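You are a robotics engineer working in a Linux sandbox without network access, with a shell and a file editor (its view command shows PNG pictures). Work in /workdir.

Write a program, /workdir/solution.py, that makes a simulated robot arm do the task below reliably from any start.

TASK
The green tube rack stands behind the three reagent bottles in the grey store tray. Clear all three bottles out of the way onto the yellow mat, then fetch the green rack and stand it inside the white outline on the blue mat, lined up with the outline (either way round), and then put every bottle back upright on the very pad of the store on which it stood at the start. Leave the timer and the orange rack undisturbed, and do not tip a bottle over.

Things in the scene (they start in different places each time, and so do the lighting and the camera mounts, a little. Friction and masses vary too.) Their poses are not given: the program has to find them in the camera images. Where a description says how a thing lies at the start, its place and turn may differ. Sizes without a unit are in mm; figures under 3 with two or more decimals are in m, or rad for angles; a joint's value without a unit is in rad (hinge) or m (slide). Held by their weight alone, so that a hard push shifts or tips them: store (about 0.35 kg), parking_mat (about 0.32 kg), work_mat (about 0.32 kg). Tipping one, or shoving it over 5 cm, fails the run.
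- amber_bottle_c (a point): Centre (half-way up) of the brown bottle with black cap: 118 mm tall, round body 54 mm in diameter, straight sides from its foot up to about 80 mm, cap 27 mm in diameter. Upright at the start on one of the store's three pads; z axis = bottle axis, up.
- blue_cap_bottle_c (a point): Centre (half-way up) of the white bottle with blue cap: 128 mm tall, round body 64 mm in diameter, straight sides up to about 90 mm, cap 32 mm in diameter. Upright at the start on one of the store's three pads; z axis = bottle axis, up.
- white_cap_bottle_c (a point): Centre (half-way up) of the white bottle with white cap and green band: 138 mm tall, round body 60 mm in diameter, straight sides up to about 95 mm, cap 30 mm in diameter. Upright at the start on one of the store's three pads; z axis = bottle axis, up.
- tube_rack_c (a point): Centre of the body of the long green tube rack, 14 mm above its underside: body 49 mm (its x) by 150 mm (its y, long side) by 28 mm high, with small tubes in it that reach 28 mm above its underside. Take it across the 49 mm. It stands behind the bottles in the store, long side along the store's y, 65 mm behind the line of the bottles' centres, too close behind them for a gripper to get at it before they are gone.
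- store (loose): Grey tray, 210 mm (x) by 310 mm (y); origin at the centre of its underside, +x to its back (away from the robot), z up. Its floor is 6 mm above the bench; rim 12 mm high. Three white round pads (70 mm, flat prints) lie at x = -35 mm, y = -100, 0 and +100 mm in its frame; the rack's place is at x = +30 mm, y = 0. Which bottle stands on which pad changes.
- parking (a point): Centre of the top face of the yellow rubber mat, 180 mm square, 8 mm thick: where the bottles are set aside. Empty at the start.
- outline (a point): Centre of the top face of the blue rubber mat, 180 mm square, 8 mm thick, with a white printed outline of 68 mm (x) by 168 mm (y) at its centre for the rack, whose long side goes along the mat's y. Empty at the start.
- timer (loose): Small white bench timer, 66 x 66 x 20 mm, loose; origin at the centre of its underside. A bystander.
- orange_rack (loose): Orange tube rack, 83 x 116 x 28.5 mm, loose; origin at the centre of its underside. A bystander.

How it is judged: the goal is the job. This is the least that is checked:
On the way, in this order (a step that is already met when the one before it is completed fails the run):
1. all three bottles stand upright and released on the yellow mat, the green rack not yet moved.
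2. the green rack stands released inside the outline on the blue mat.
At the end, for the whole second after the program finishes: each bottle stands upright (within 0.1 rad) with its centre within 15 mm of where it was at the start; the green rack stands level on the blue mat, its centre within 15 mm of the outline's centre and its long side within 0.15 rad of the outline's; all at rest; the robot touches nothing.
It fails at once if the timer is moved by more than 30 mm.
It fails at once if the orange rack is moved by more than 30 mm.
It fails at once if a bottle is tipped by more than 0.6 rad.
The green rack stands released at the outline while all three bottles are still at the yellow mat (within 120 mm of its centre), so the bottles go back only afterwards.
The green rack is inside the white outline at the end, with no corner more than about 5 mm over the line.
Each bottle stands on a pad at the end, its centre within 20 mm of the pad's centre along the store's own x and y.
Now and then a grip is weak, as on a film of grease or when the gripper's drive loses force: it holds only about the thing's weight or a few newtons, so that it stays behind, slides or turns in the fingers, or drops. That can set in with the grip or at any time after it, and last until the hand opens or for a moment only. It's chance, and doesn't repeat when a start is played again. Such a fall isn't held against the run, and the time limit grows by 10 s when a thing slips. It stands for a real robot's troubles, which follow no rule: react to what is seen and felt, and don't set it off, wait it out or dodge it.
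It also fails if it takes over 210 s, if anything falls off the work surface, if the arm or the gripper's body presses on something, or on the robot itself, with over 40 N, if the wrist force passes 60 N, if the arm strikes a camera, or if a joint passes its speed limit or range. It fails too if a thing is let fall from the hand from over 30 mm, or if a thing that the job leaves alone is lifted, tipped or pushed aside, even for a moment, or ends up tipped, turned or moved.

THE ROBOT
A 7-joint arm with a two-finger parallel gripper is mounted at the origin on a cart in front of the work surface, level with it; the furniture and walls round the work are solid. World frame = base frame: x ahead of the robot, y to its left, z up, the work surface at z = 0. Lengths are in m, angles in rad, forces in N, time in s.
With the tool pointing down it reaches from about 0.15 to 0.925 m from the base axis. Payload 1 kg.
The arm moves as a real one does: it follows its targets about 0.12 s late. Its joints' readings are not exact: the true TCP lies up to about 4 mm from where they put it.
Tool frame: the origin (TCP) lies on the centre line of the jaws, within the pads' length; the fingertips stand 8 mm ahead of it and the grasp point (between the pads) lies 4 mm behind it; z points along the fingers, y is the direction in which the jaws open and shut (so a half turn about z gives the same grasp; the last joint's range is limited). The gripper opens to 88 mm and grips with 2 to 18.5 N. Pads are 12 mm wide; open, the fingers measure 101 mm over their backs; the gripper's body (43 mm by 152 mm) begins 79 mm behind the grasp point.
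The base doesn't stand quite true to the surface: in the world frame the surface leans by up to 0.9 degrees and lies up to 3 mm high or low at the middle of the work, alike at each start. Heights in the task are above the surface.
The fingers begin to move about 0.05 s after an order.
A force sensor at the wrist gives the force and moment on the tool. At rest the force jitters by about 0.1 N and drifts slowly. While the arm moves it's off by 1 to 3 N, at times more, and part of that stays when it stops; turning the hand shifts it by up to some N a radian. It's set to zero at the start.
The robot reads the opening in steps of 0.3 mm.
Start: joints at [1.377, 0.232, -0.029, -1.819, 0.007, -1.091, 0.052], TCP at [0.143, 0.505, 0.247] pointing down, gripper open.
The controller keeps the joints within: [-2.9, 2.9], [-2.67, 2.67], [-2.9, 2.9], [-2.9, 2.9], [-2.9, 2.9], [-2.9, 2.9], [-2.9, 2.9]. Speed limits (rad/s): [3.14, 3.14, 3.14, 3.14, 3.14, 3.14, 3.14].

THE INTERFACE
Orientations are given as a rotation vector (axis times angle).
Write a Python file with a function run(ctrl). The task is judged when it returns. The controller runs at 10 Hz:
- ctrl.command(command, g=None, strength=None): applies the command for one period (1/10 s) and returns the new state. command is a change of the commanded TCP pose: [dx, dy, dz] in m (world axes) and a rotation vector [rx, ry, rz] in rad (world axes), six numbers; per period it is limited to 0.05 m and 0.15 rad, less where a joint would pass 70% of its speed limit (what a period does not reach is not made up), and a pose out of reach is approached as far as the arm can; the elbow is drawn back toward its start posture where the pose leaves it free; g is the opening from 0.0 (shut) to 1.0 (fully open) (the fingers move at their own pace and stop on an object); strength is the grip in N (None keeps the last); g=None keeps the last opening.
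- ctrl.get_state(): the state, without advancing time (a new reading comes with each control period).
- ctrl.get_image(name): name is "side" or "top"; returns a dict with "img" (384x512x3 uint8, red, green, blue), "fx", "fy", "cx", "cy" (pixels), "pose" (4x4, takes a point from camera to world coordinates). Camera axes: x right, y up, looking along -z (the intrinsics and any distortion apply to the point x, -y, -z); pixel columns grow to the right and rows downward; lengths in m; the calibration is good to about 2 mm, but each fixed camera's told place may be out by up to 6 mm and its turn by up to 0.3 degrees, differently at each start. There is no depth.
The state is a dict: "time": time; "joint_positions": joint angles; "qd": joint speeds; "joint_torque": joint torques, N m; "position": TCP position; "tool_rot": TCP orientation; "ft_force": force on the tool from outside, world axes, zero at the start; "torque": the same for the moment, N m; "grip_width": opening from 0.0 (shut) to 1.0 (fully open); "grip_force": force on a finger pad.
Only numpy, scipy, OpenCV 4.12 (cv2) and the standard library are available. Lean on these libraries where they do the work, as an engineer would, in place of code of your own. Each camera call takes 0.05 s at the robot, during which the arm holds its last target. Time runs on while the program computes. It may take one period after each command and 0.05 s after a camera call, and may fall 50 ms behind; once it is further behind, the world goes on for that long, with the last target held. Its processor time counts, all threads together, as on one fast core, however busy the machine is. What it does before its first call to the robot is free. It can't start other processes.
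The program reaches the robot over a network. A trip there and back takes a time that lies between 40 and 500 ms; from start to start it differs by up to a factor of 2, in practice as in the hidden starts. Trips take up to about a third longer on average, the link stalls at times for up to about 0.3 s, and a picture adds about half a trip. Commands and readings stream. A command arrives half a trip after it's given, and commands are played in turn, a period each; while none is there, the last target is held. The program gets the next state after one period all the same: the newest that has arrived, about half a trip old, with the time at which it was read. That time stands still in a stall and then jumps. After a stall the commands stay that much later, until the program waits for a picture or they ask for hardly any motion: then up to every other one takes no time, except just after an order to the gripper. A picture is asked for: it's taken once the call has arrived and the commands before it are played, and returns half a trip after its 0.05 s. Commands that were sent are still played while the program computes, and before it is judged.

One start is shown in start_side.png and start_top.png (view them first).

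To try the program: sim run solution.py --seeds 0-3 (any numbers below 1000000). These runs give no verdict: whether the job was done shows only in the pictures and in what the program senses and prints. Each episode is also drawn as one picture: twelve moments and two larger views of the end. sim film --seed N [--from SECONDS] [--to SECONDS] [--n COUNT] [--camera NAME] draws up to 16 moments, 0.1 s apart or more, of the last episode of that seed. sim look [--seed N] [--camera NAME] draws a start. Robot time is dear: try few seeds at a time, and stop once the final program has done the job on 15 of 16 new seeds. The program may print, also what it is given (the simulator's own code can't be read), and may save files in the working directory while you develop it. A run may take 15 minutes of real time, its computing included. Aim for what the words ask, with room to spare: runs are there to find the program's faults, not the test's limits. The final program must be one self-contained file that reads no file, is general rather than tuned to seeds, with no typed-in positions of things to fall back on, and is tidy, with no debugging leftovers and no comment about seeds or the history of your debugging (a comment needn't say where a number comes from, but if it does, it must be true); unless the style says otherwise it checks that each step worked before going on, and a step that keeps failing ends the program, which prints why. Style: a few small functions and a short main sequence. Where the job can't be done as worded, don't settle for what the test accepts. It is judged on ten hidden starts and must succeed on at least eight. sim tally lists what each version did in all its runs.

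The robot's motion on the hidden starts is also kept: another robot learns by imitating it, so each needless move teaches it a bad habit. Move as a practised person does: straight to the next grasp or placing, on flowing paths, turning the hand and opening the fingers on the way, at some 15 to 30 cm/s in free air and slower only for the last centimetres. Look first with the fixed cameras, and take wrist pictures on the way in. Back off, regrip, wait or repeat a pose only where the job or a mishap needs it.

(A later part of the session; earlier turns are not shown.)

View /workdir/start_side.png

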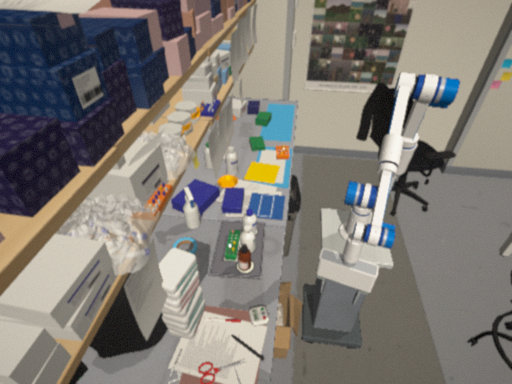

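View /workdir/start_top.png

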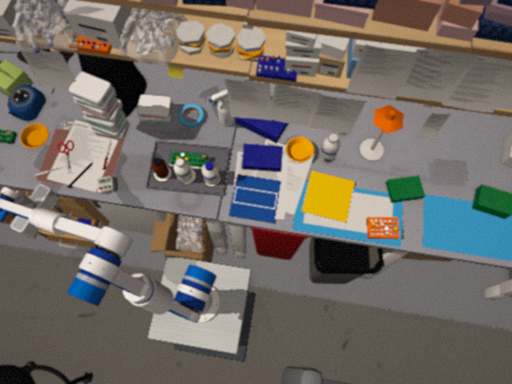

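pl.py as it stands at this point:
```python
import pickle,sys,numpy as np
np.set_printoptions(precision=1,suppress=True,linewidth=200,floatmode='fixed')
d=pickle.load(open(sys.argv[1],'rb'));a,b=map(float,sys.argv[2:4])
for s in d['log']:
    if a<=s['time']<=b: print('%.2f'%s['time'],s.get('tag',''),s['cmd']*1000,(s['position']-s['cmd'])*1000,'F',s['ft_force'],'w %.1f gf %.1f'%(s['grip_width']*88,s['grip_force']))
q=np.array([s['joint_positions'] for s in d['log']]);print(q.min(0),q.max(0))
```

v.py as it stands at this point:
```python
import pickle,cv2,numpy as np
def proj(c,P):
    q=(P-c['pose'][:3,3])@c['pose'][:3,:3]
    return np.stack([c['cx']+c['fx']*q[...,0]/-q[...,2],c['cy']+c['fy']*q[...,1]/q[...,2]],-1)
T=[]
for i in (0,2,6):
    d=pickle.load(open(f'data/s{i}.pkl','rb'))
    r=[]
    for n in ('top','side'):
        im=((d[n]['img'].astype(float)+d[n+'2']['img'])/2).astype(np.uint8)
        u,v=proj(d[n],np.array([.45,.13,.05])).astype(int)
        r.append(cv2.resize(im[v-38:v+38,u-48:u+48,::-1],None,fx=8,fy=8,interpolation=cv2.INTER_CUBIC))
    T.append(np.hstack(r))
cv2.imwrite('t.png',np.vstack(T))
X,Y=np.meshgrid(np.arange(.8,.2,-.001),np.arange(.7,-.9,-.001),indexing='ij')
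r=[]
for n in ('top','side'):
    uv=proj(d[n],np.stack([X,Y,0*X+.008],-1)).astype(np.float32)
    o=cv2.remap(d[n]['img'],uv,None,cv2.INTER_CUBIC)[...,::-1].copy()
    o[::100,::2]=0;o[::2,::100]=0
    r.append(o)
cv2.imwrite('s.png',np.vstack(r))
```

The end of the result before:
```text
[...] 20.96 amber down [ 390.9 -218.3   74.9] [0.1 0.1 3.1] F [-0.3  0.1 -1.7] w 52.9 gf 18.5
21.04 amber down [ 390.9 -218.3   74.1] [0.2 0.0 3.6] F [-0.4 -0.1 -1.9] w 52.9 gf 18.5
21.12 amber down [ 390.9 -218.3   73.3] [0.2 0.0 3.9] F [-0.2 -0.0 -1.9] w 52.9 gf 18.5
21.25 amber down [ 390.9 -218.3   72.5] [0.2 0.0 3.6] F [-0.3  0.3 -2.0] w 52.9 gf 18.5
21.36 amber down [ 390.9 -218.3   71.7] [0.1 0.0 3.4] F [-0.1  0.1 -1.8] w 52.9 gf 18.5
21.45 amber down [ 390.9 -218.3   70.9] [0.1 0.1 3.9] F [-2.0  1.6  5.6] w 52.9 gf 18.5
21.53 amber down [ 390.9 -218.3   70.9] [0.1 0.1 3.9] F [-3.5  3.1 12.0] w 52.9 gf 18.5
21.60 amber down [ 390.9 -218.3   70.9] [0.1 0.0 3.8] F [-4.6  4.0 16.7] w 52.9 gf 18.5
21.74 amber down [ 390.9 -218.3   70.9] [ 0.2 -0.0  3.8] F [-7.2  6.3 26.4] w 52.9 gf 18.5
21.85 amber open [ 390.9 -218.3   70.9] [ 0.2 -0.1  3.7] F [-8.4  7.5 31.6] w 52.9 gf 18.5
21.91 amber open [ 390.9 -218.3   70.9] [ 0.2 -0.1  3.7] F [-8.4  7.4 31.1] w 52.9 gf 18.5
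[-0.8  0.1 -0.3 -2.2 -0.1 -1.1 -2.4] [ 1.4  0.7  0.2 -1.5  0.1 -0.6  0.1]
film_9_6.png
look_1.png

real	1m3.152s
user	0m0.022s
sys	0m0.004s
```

View /workdir/pics/film_9_6.png

```bash
cd /workdir; python3 pl.py data/e1_2028772.pkl 24 90 | grep -v " go " | awk 'NR%3==0'
cat > v.py <<'E'
import pickle,cv2,numpy as np,sys
d=pickle.load(open(sys.argv[1],'rb'))
T=[]
for i in map(int,sys.argv[2:]):
    p=d['pics'][i]
    T.append(np.hstack([cv2.resize(p['top']['img'][110:250,110:400,::-1],None,fx=3,fy=3,interpolation=cv2.INTER_CUBIC),cv2.resize(p['side']['img'][140:280,185:345,::-1],None,fx=3,fy=3,interpolation=cv2.INTER_CUBIC)]))
cv2.imwrite('t.png',np.vstack(T))
E
python3 v.py data/e1_2028772.pkl 1 6 7 9
```

View /workdir/t.png

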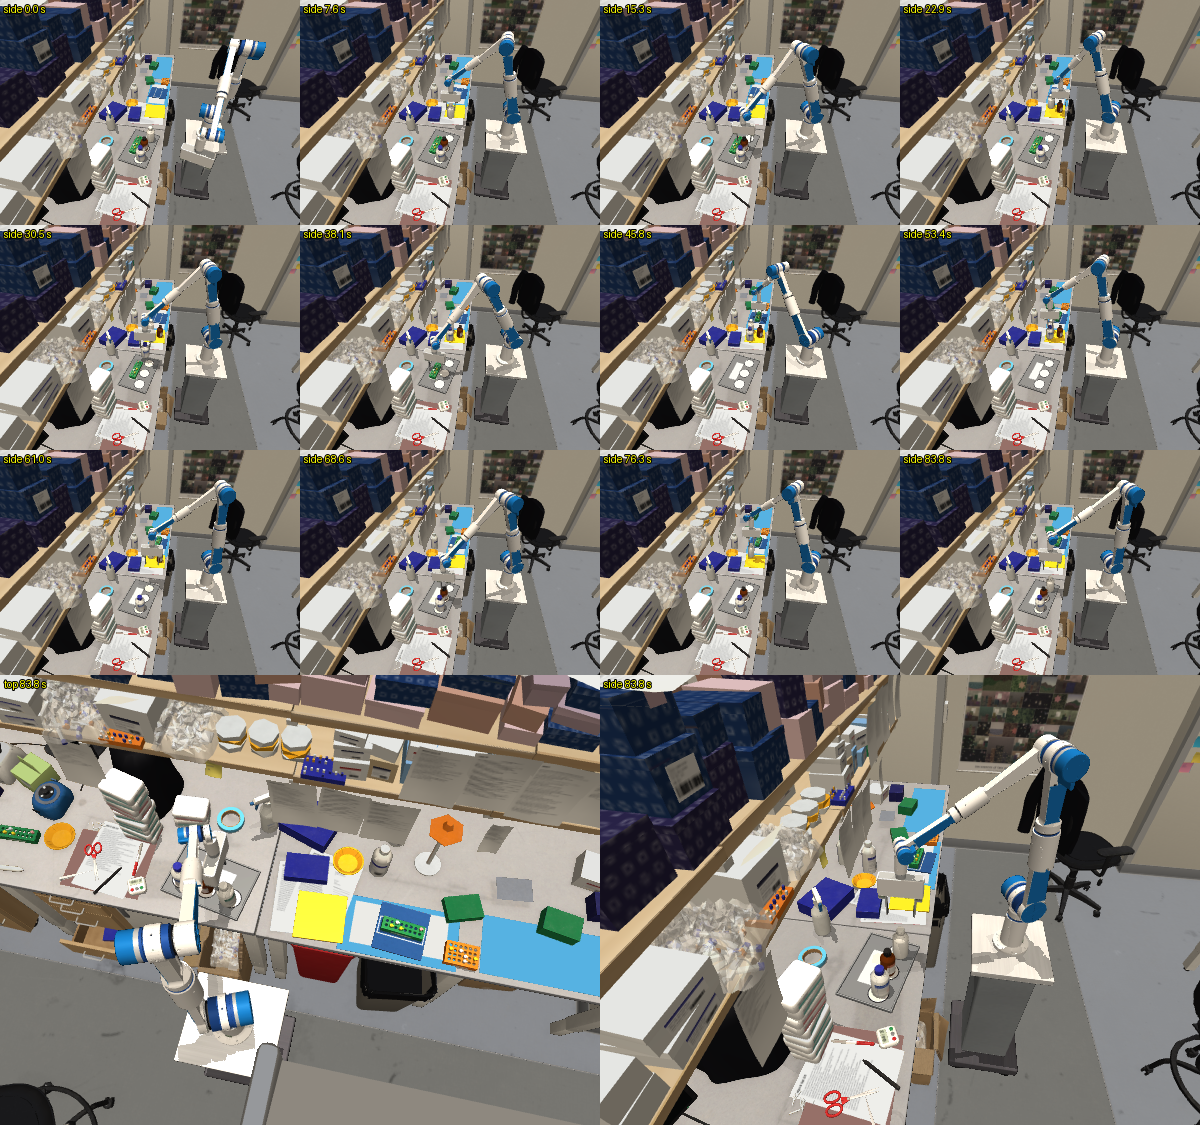

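```text
27.12 blue close [462.7 302.8  76.5] [0.1 0.1 1.5] F [ 0.1  0.2 -0.1] w 88.1 gf 0.0
27.42 blue close [462.7 302.8  76.5] [-0.7 -0.4  0.2] F [-0.2  0.4  0.8] w 62.9 gf 18.5
27.71 blue close [462.7 302.8  76.5] [-0.4 -0.2  0.2] F [-0.9 -0.1  0.5] w 62.9 gf 18.5
28.02 blue close [462.7 302.8  76.5] [-0.1 -0.1  0.2] F [-0.6 -0.1 -0.1] w 62.9 gf 18.5
28.93 blue carry [462.7 302.8  79.5] [ 0.1  0.1 -2.8] F [-0.4  0.2 -1.8] w 62.9 gf 18.5
29.27 blue carry [462.7 302.8 111.1] [ -0.3  -0.2 -32.9] F [-0.6 -0.1 -1.9] w 62.9 gf 18.5
29.58 blue carry [463.8 246.0 131.0] [ -1.0  56.1 -21.4] F [ 0.3  1.0 -1.7] w 62.9 gf 18.5
29.86 blue carry [465.4 167.0 131.0] [-0.5 90.5  1.4] F [-0.6  0.3 -1.7] w 62.9 gf 18.5
30.18 blue carry [466.9  87.9 131.0] [-0.4 83.7  1.9] F [-1.1  0.8 -3.0] w 62.9 gf 18.5
30.49 blue carry [468.5   8.8 131.0] [-0.3 81.4  1.9] F [-1.3 -0.6 -1.7] w 62.9 gf 18.5
30.77 blue carry [470.0 -69.6 131.0] [-0.3 87.3  2.1] F [-0.4 -0.3 -3.0] w 62.9 gf 18.5
31.07 blue carry [ 471.3 -132.7  130.2] [-1.1 71.8  3.1] F [-0.6 -1.7 -1.8] w 62.9 gf 18.5
31.38 blue carry [ 471.9 -165.4  110.9] [-0.5 48.7 22.3] F [-1.3  0.0 -1.7] w 62.9 gf 18.5
31.68 blue carry [ 471.9 -165.4   90.7] [ 0.0  3.3 29.4] F [-0.3  0.2 -2.3] w 62.9 gf 18.5
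31.98 blue down [ 471.9 -165.4   88.6] [0.1 0.2 6.1] F [-0.7  0.4 -2.0] w 62.9 gf 18.5
32.26 blue down [ 471.9 -165.4   87.0] [0.3 0.2 2.2] F [-0.4 -0.1 -1.6] w 62.9 gf 18.5
32.58 blue down [ 471.9 -165.4   84.6] [0.2 0.0 3.7] F [-0.3  0.2 -1.6] w 62.9 gf 18.5
32.88 blue down [ 471.9 -165.4   82.2] [0.1 0.1 3.5] F [-0.1  0.4 -1.6] w 62.9 gf 18.5
33.17 blue down [ 471.9 -165.4   80.6] [ 0.6 -0.2  4.4] F [-3.4  1.8 10.1] w 62.9 gf 18.5
33.48 blue open [ 471.9 -165.4   80.6] [ 1.4 -0.7  4.3] F [-5.6  3.4 20.0] w 62.9 gf 18.5
33.79 blue open [ 471.9 -165.4   80.6] [ 1.2 -0.3  1.5] F [-0.3  0.6  0.3] w 74.5 gf 0.0
34.03 blue open [ 471.9 -165.4   80.6] [ 0.3 -0.1  0.2] F [-0.3  0.0  0.3] w 87.8 gf 0.0
38.19 rack close [520.2 202.2  16.3] [0.4 0.2 9.0] F [-0.5  0.3  0.0] w 88.1 gf 0.0
38.48 rack close [520.2 202.2  16.3] [0.1 0.2 0.7] F [-0.2  0.2  0.4] w 84.8 gf 0.0
38.78 rack close [520.2 202.2  16.3] [-0.2  0.0  0.4] F [0.3 0.5 1.0] w 47.6 gf 18.5
39.08 rack close [520.2 202.2  16.3] [-0.2  0.0  0.4] F [-0.7  0.4  2.2] w 47.6 gf 18.5
39.39 rack close [520.2 202.2  16.3] [-0.2  0.0  0.4] F [-1.2  0.1  3.0] w 47.6 gf 18.5
40.41 rack carry [520.2 202.2  38.7] [  0.1   0.0 -21.9] F [-0.4  0.0  0.2] w 47.6 gf 18.5
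40.72 rack carry [520.2 202.2  96.7] [ -0.2  -0.2 -58.4] F [-0.4 -0.5 -1.2] w 47.6 gf 18.4
41.01 rack carry [520.0 200.3 177.0] [  0.5   2.0 -86.0] F [ 0.9  0.7 -0.9] w 47.6 gf 18.5
41.32 rack carry [511.3 123.3 190.0] [  9.3  77.4 -21.7] F [ 0.0  1.2 -1.1] w 47.6 gf 18.5
41.62 rack carry [502.1  42.9 190.0] [11.4 90.9  2.1] F [ 0.4  0.7 -1.0] w 47.6 gf 18.4
41.92 rack carry [492.9 -37.6 190.0] [11.5 90.6  2.0] F [-0.1  0.7 -1.2] w 47.6 gf 18.4
42.22 rack carry [ 483.8 -118.0  190.0] [11.8 90.5  2.0] F [-0.6 -0.5 -1.2] w 47.6 gf 18.4
42.52 rack carry [ 474.6 -198.4  190.0] [11.0 90.5  2.4] F [-0.3  0.4 -1.7] w 47.6 gf 18.4
42.79 rack carry [ 465.5 -278.9  190.0] [12.0 97.2  2.4] F [ 0.2 -0.0 -1.6] w 47.6 gf 18.4
43.11 rack carry [ 456.3 -359.3  190.0] [12.0 95.0  2.5] F [-0.8  0.1 -0.5] w 47.6 gf 18.4
43.41 rack carry [ 447.1 -439.7  190.0] [10.8 93.5  2.9] F [ 0.2  0.4 -1.6] w 47.6 gf 18.4
43.59 rack carry [ 439.5 -506.9  165.7] [ 13.0 111.6  27.3] F [ 0.1  0.3 -1.1] w 47.6 gf 18.4
44.02 rack carry [ 439.5 -506.9   98.8] [ 4.1 26.3 90.2] F [-0.1 -0.1  0.6] w 47.6 gf 18.4
44.32 rack carry [ 439.5 -506.9   54.4] [ 0.4 -0.9 75.6] F [-0.5 -0.7 -1.7] w 47.6 gf 18.5
44.61 rack carry [ 439.5 -506.9   32.3] [ 0.5 -0.5 43.2] F [-0.1  0.4 -1.1] w 47.6 gf 18.4
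44.91 rack down [ 439.5 -506.9   29.8] [ 0.2 -0.1 12.2] F [-0.5  0.4 -1.6] w 47.6 gf 18.4
45.21 rack down [ 439.5 -506.9   28.2] [0.1 0.0 2.4] F [-0.1  0.2 -1.0] w 47.6 gf 18.4
45.50 rack down [ 439.5 -506.9   25.8] [0.0 0.1 3.6] F [ 0.1  0.3 -0.9] w 47.6 gf 18.4
45.82 rack down [ 439.5 -506.9   23.4] [ 0.2 -0.1  4.6] F [-0.3  0.2 -0.7] w 47.6 gf 18.5
46.11 rack down [ 439.5 -506.9   22.6] [ 0.9 -1.1  5.1] F [-1.5  2.8  9.3] w 47.6 gf 18.5
46.42 rack open [ 439.5 -506.9   22.6] [ 1.6 -2.0  5.1] F [-2.4  4.4 16.4] w 47.6 gf 18.5
46.68 rack open [ 439.5 -506.9   22.6] [ 1.0 -0.9  1.8] F [-0.3  0.2 -0.7] w 56.5 gf 0.0
47.02 rack open [ 439.5 -506.9   22.6] [ 0.0  0.0 -0.2] F [-0.1  0.1 -0.1] w 87.8 gf 0.0
50.88 blue close [ 471.9 -165.4  125.6] [ 0.1 -0.1  7.3] F [-0.3 -0.1 -0.1] w 88.1 gf 0.0
51.18 blue close [ 471.9 -165.4  125.6] [ 0.1 -0.0  0.5] F [-0.4  0.4  0.0] w 80.5 gf 0.0
51.50 blue close [ 471.9 -165.4  125.6] [-0.5  0.3  0.1] F [-0.3  0.5  0.8] w 31.6 gf 18.4
51.80 blue close [ 471.9 -165.4  125.6] [-0.4  0.1  0.1] F [-0.6  0.6  0.1] w 31.6 gf 18.4
52.93 blue carry [ 471.9 -165.4  128.6] [ 0.1  0.1 -2.7] F [-0.2  0.3 -1.8] w 31.6 gf 18.4
53.22 blue carry [ 471.9 -163.5  159.8] [ -0.5  -1.6 -31.5] F [ 0.2 -0.1 -2.3] w 31.6 gf 18.4
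53.54 blue carry [ 470.6 -101.5  173.0] [  1.7 -58.6 -11.7] F [-0.4 -0.1 -1.2] w 31.6 gf 18.4
53.83 blue carry [469.1 -22.4 173.0] [  2.9 -79.5   1.9] F [-1.2 -0.9 -2.3] w 31.6 gf 18.4
54.14 blue carry [467.5  56.7 173.0] [  2.8 -79.6   2.0] F [ 0.2  0.2 -1.2] w 31.6 gf 18.4
54.42 blue carry [466.0 135.8 173.0] [  2.5 -86.0   1.9] F [-0.1  0.4 -2.3] w 31.6 gf 18.4
54.73 blue carry [464.5 214.2 173.0] [  2.0 -85.6   2.4] F [-0.9 -0.8 -2.3] w 31.6 gf 18.4
55.02 blue carry [463.2 277.2 171.4] [  1.9 -72.4   4.0] F [-1.0  0.2 -1.2] w 31.6 gf 18.4
55.33 blue carry [462.7 302.8 145.8] [  1.2 -30.9  28.1] F [-1.0  0.3 -0.7] w 31.6 gf 18.4
55.62 blue carry [462.7 302.8 125.6] [ 0.2  1.4 25.1] F [-0.3  0.3 -2.0] w 31.6 gf 18.4
55.93 blue down [462.7 302.8 123.5] [ 0.3 -0.4  3.9] F [-0.4  0.7 -1.7] w 31.6 gf 18.4
56.21 blue down [462.7 302.8 121.9] [-0.2 -0.3  1.9] F [-0.2  0.1 -1.6] w 31.6 gf 18.4
56.53 blue down [462.7 302.8 119.5] [-0.3 -0.2  2.7] F [-0.3  0.2 -1.6] w 31.6 gf 18.4
56.84 blue down [462.7 302.8 117.1] [0.0 0.0 2.8] F [-0.1  0.3 -1.6] w 31.6 gf 18.4
57.11 blue down [462.7 302.8 114.7] [0.1 0.1 3.2] F [-0.1 -0.1 -1.9] w 31.6 gf 18.4
57.44 blue down [462.7 302.8 113.1] [0.9 0.6 4.0] F [-2.5 -0.7  8.4] w 31.6 gf 18.4
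57.73 blue open [462.7 302.8 113.1] [1.9 0.6 3.7] F [-2.5 -1.2 11.5] w 31.6 gf 18.5
58.03 blue open [462.7 302.8 113.1] [1.6 1.1 1.4] F [-0.2 -0.1 -0.1] w 48.9 gf 0.0
58.33 blue open [462.7 302.8 113.1] [0.4 0.3 0.4] F [-0.1  0.5 -0.1] w 87.5 gf 0.0
62.54 amber close [ 390.9 -218.3  115.1] [0.1 0.3 4.1] F [-0.2  0.1  0.5] w 88.1 gf 0.0
62.84 amber close [ 390.9 -218.3  115.1] [0.1 0.1 0.0] F [-0.3  0.2  0.2] w 69.2 gf 0.0
63.12 amber close [ 390.9 -218.3  115.1] [-0.1  0.2 -0.1] F [-0.1  0.2 -0.4] w 26.6 gf 18.3
63.39 amber close [ 390.9 -218.3  115.1] [-0.3  0.3 -0.0] F [-0.0  0.2 -2.0] w 26.6 gf 18.3
63.73 amber close [ 390.9 -218.3  115.1] [0.0 0.1 0.3] F [-0.2  0.2 -2.1] w 26.6 gf 18.3
64.67 amber carry [ 390.9 -218.3  135.1] [ -0.0   0.0 -19.1] F [-0.3  0.2 -2.5] w 26.6 gf 18.3
64.99 amber carry [ 396.2 -181.5  162.6] [ -6.0 -36.4 -30.0] F [-0.0  0.1 -3.4] w 26.6 gf 18.3
65.28 amber carry [ 407.4 -104.3  163.0] [-10.6 -88.4  -0.6] F [-0.8 -0.2 -2.8] w 26.6 gf 18.3
65.58 amber carry [418.6 -26.3 163.0] [-11.2 -89.3   2.0] F [ 0.1 -0.4 -3.3] w 26.6 gf 18.3
65.85 amber carry [429.9  51.7 163.0] [-12.3 -97.8   2.1] F [-1.0 -0.4 -1.9] w 26.6 gf 18.3
66.17 amber carry [441.0 129.1 163.0] [-12.8 -92.9   2.3] F [-1.0 -0.7 -2.3] w 26.6 gf 18.3
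66.45 amber carry [449.9 191.0 161.4] [-11.0 -81.4   4.0] F [ 1.0  0.7 -2.2] w 26.6 gf 18.3
66.77 amber carry [453.6 216.6 136.4] [ -4.5 -36.7  28.3] F [-0.3  0.4 -2.4] w 26.6 gf 18.3
67.07 amber carry [453.6 216.6 116.4] [ 0.5  0.4 27.8] F [ 0.4  0.8 -1.6] w 26.6 gf 18.3
67.38 amber down [453.6 216.6 114.3] [ 0.1 -0.2  4.5] F [-0.3  0.2 -2.1] w 26.6 gf 18.3
67.67 amber down [453.6 216.6 112.7] [-0.1 -0.1  2.0] F [-0.2  0.5 -2.1] w 26.6 gf 18.3
67.97 amber down [453.6 216.6 110.3] [-0.6 -0.3  2.8] F [-0.2  0.5 -1.8] w 26.6 gf 18.3
68.25 amber down [453.6 216.6 107.9] [-0.1 -0.0  3.2] F [-0.2  0.4 -2.0] w 26.6 gf 18.3
68.51 amber down [453.6 216.6 105.5] [0.0 0.0 3.6] F [-0.2  0.5 -2.2] w 26.6 gf 18.3
68.84 amber down [453.6 216.6 103.9] [0.5 0.1 3.7] F [-1.3 -0.3  3.2] w 26.6 gf 18.3
69.18 amber open [453.6 216.6 103.9] [ 1.0 -0.0  3.5] F [-5.2 -1.9 15.7] w 26.6 gf 18.4
69.47 amber open [453.6 216.6 103.9] [2.2 0.7 3.1] F [-0.1 -0.0  0.7] w 27.9 gf 0.4
69.78 amber open [453.6 216.6 103.9] [0.8 0.5 0.5] F [-0.2  0.2  0.1] w 79.1 gf 0.0
73.86 white close [ 477.6 -261.2  136.7] [0.4 0.4 5.3] F [-0.4 -0.1  0.2] w 88.1 gf 0.0
74.17 white close [ 477.6 -261.2  136.7] [0.2 0.2 0.1] F [-0.7  0.5  0.2] w 72.2 gf 0.0
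74.44 white close [ 477.6 -261.2  136.7] [-0.0  0.2 -0.4] F [-0.3  0.3 -0.8] w 29.6 gf 18.5
74.78 white close [ 477.6 -261.2  136.7] [-0.2  0.2 -0.0] F [-0.1  0.3 -2.0] w 29.6 gf 18.5
75.08 white close [ 477.6 -261.2  136.7] [0.0 0.1 0.3] F [-0.1  0.2 -1.8] w 29.6 gf 18.5
76.06 white carry [ 477.6 -261.2  156.9] [  0.1   0.0 -19.4] F [-0.0  0.3 -2.1] w 29.6 gf 18.5
76.35 white carry [ 472.0 -221.9  182.7] [  4.9 -38.8 -28.7] F [ 0.1  0.7 -1.9] w 29.6 gf 18.5
76.67 white carry [ 460.9 -144.0  183.0] [ 12.7 -81.5   0.7] F [-0.1 -0.5 -2.3] w 29.6 gf 18.5
76.97 white carry [449.7 -65.3 183.0] [ 12.7 -82.8   1.8] F [-0.4  0.1 -1.6] w 29.6 gf 18.5
77.27 white carry [438.4  13.4 183.0] [ 12.8 -82.7   1.9] F [-0.1  0.2 -2.8] w 29.6 gf 18.5
77.57 white carry [428.4  83.4 182.9] [ 12.5 -80.6   1.9] F [-0.3 -1.0 -1.6] w 29.6 gf 18.5
77.87 white carry [422.1 127.7 168.5] [  8.6 -52.9  16.3] F [ 1.6  0.4 -2.0] w 29.6 gf 18.5
78.17 white carry [421.9 128.8 141.2] [ 2.3 -4.7 32.9] F [-0.2  0.0 -2.0] w 29.6 gf 18.5
78.44 white down [421.9 128.8 134.8] [-0.1  0.3 11.5] F [-0.6  0.2 -1.9] w 29.6 gf 18.5
78.78 white down [421.9 128.8 134.0] [ 0.1 -0.1  1.4] F [-0.1  0.4 -1.9] w 29.6 gf 18.5
79.02 white down [421.9 128.8 131.6] [-0.6 -0.2  3.0] F [ 0.2  0.2 -1.8] w 29.6 gf 18.5
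79.36 white down [421.9 128.8 129.2] [-0.1 -0.0  3.0] F [-0.3  0.2 -1.9] w 29.6 gf 18.5
79.67 white down [421.9 128.8 126.8] [0.1 0.1 3.1] F [-0.7  0.2 -1.6] w 29.6 gf 18.5
79.97 white down [421.9 128.8 124.4] [0.9 0.1 4.1] F [-1.3 -0.4  6.5] w 29.6 gf 18.4
80.26 white down [421.9 128.8 124.4] [1.6 0.0 3.9] F [-5.2 -1.0 18.1] w 29.6 gf 18.5
80.57 white open [421.9 128.8 124.4] [2.4 0.5 3.4] F [-0.5  0.8 -0.2] w 30.9 gf 0.3
80.83 white open [421.9 128.8 124.4] [0.9 0.4 0.5] F [-0.2  0.3 -0.1] w 76.2 gf 0.0
81.83 white open [421.9 128.8 139.4] [ -0.4  -0.1 -14.9] F [-0.1  0.2 -0.0] w 88.1 gf 0.0
82.12 white open [421.9 128.8 184.4] [ -0.5  -0.2 -47.4] F [-0.5 -0.1  0.7] w 88.1 gf 0.0
[-0.8  0.1 -0.3 -2.2 -0.1 -1.1 -2.4] [ 1.4  0.7  0.2 -1.5  0.1 -0.6  0.1]
```

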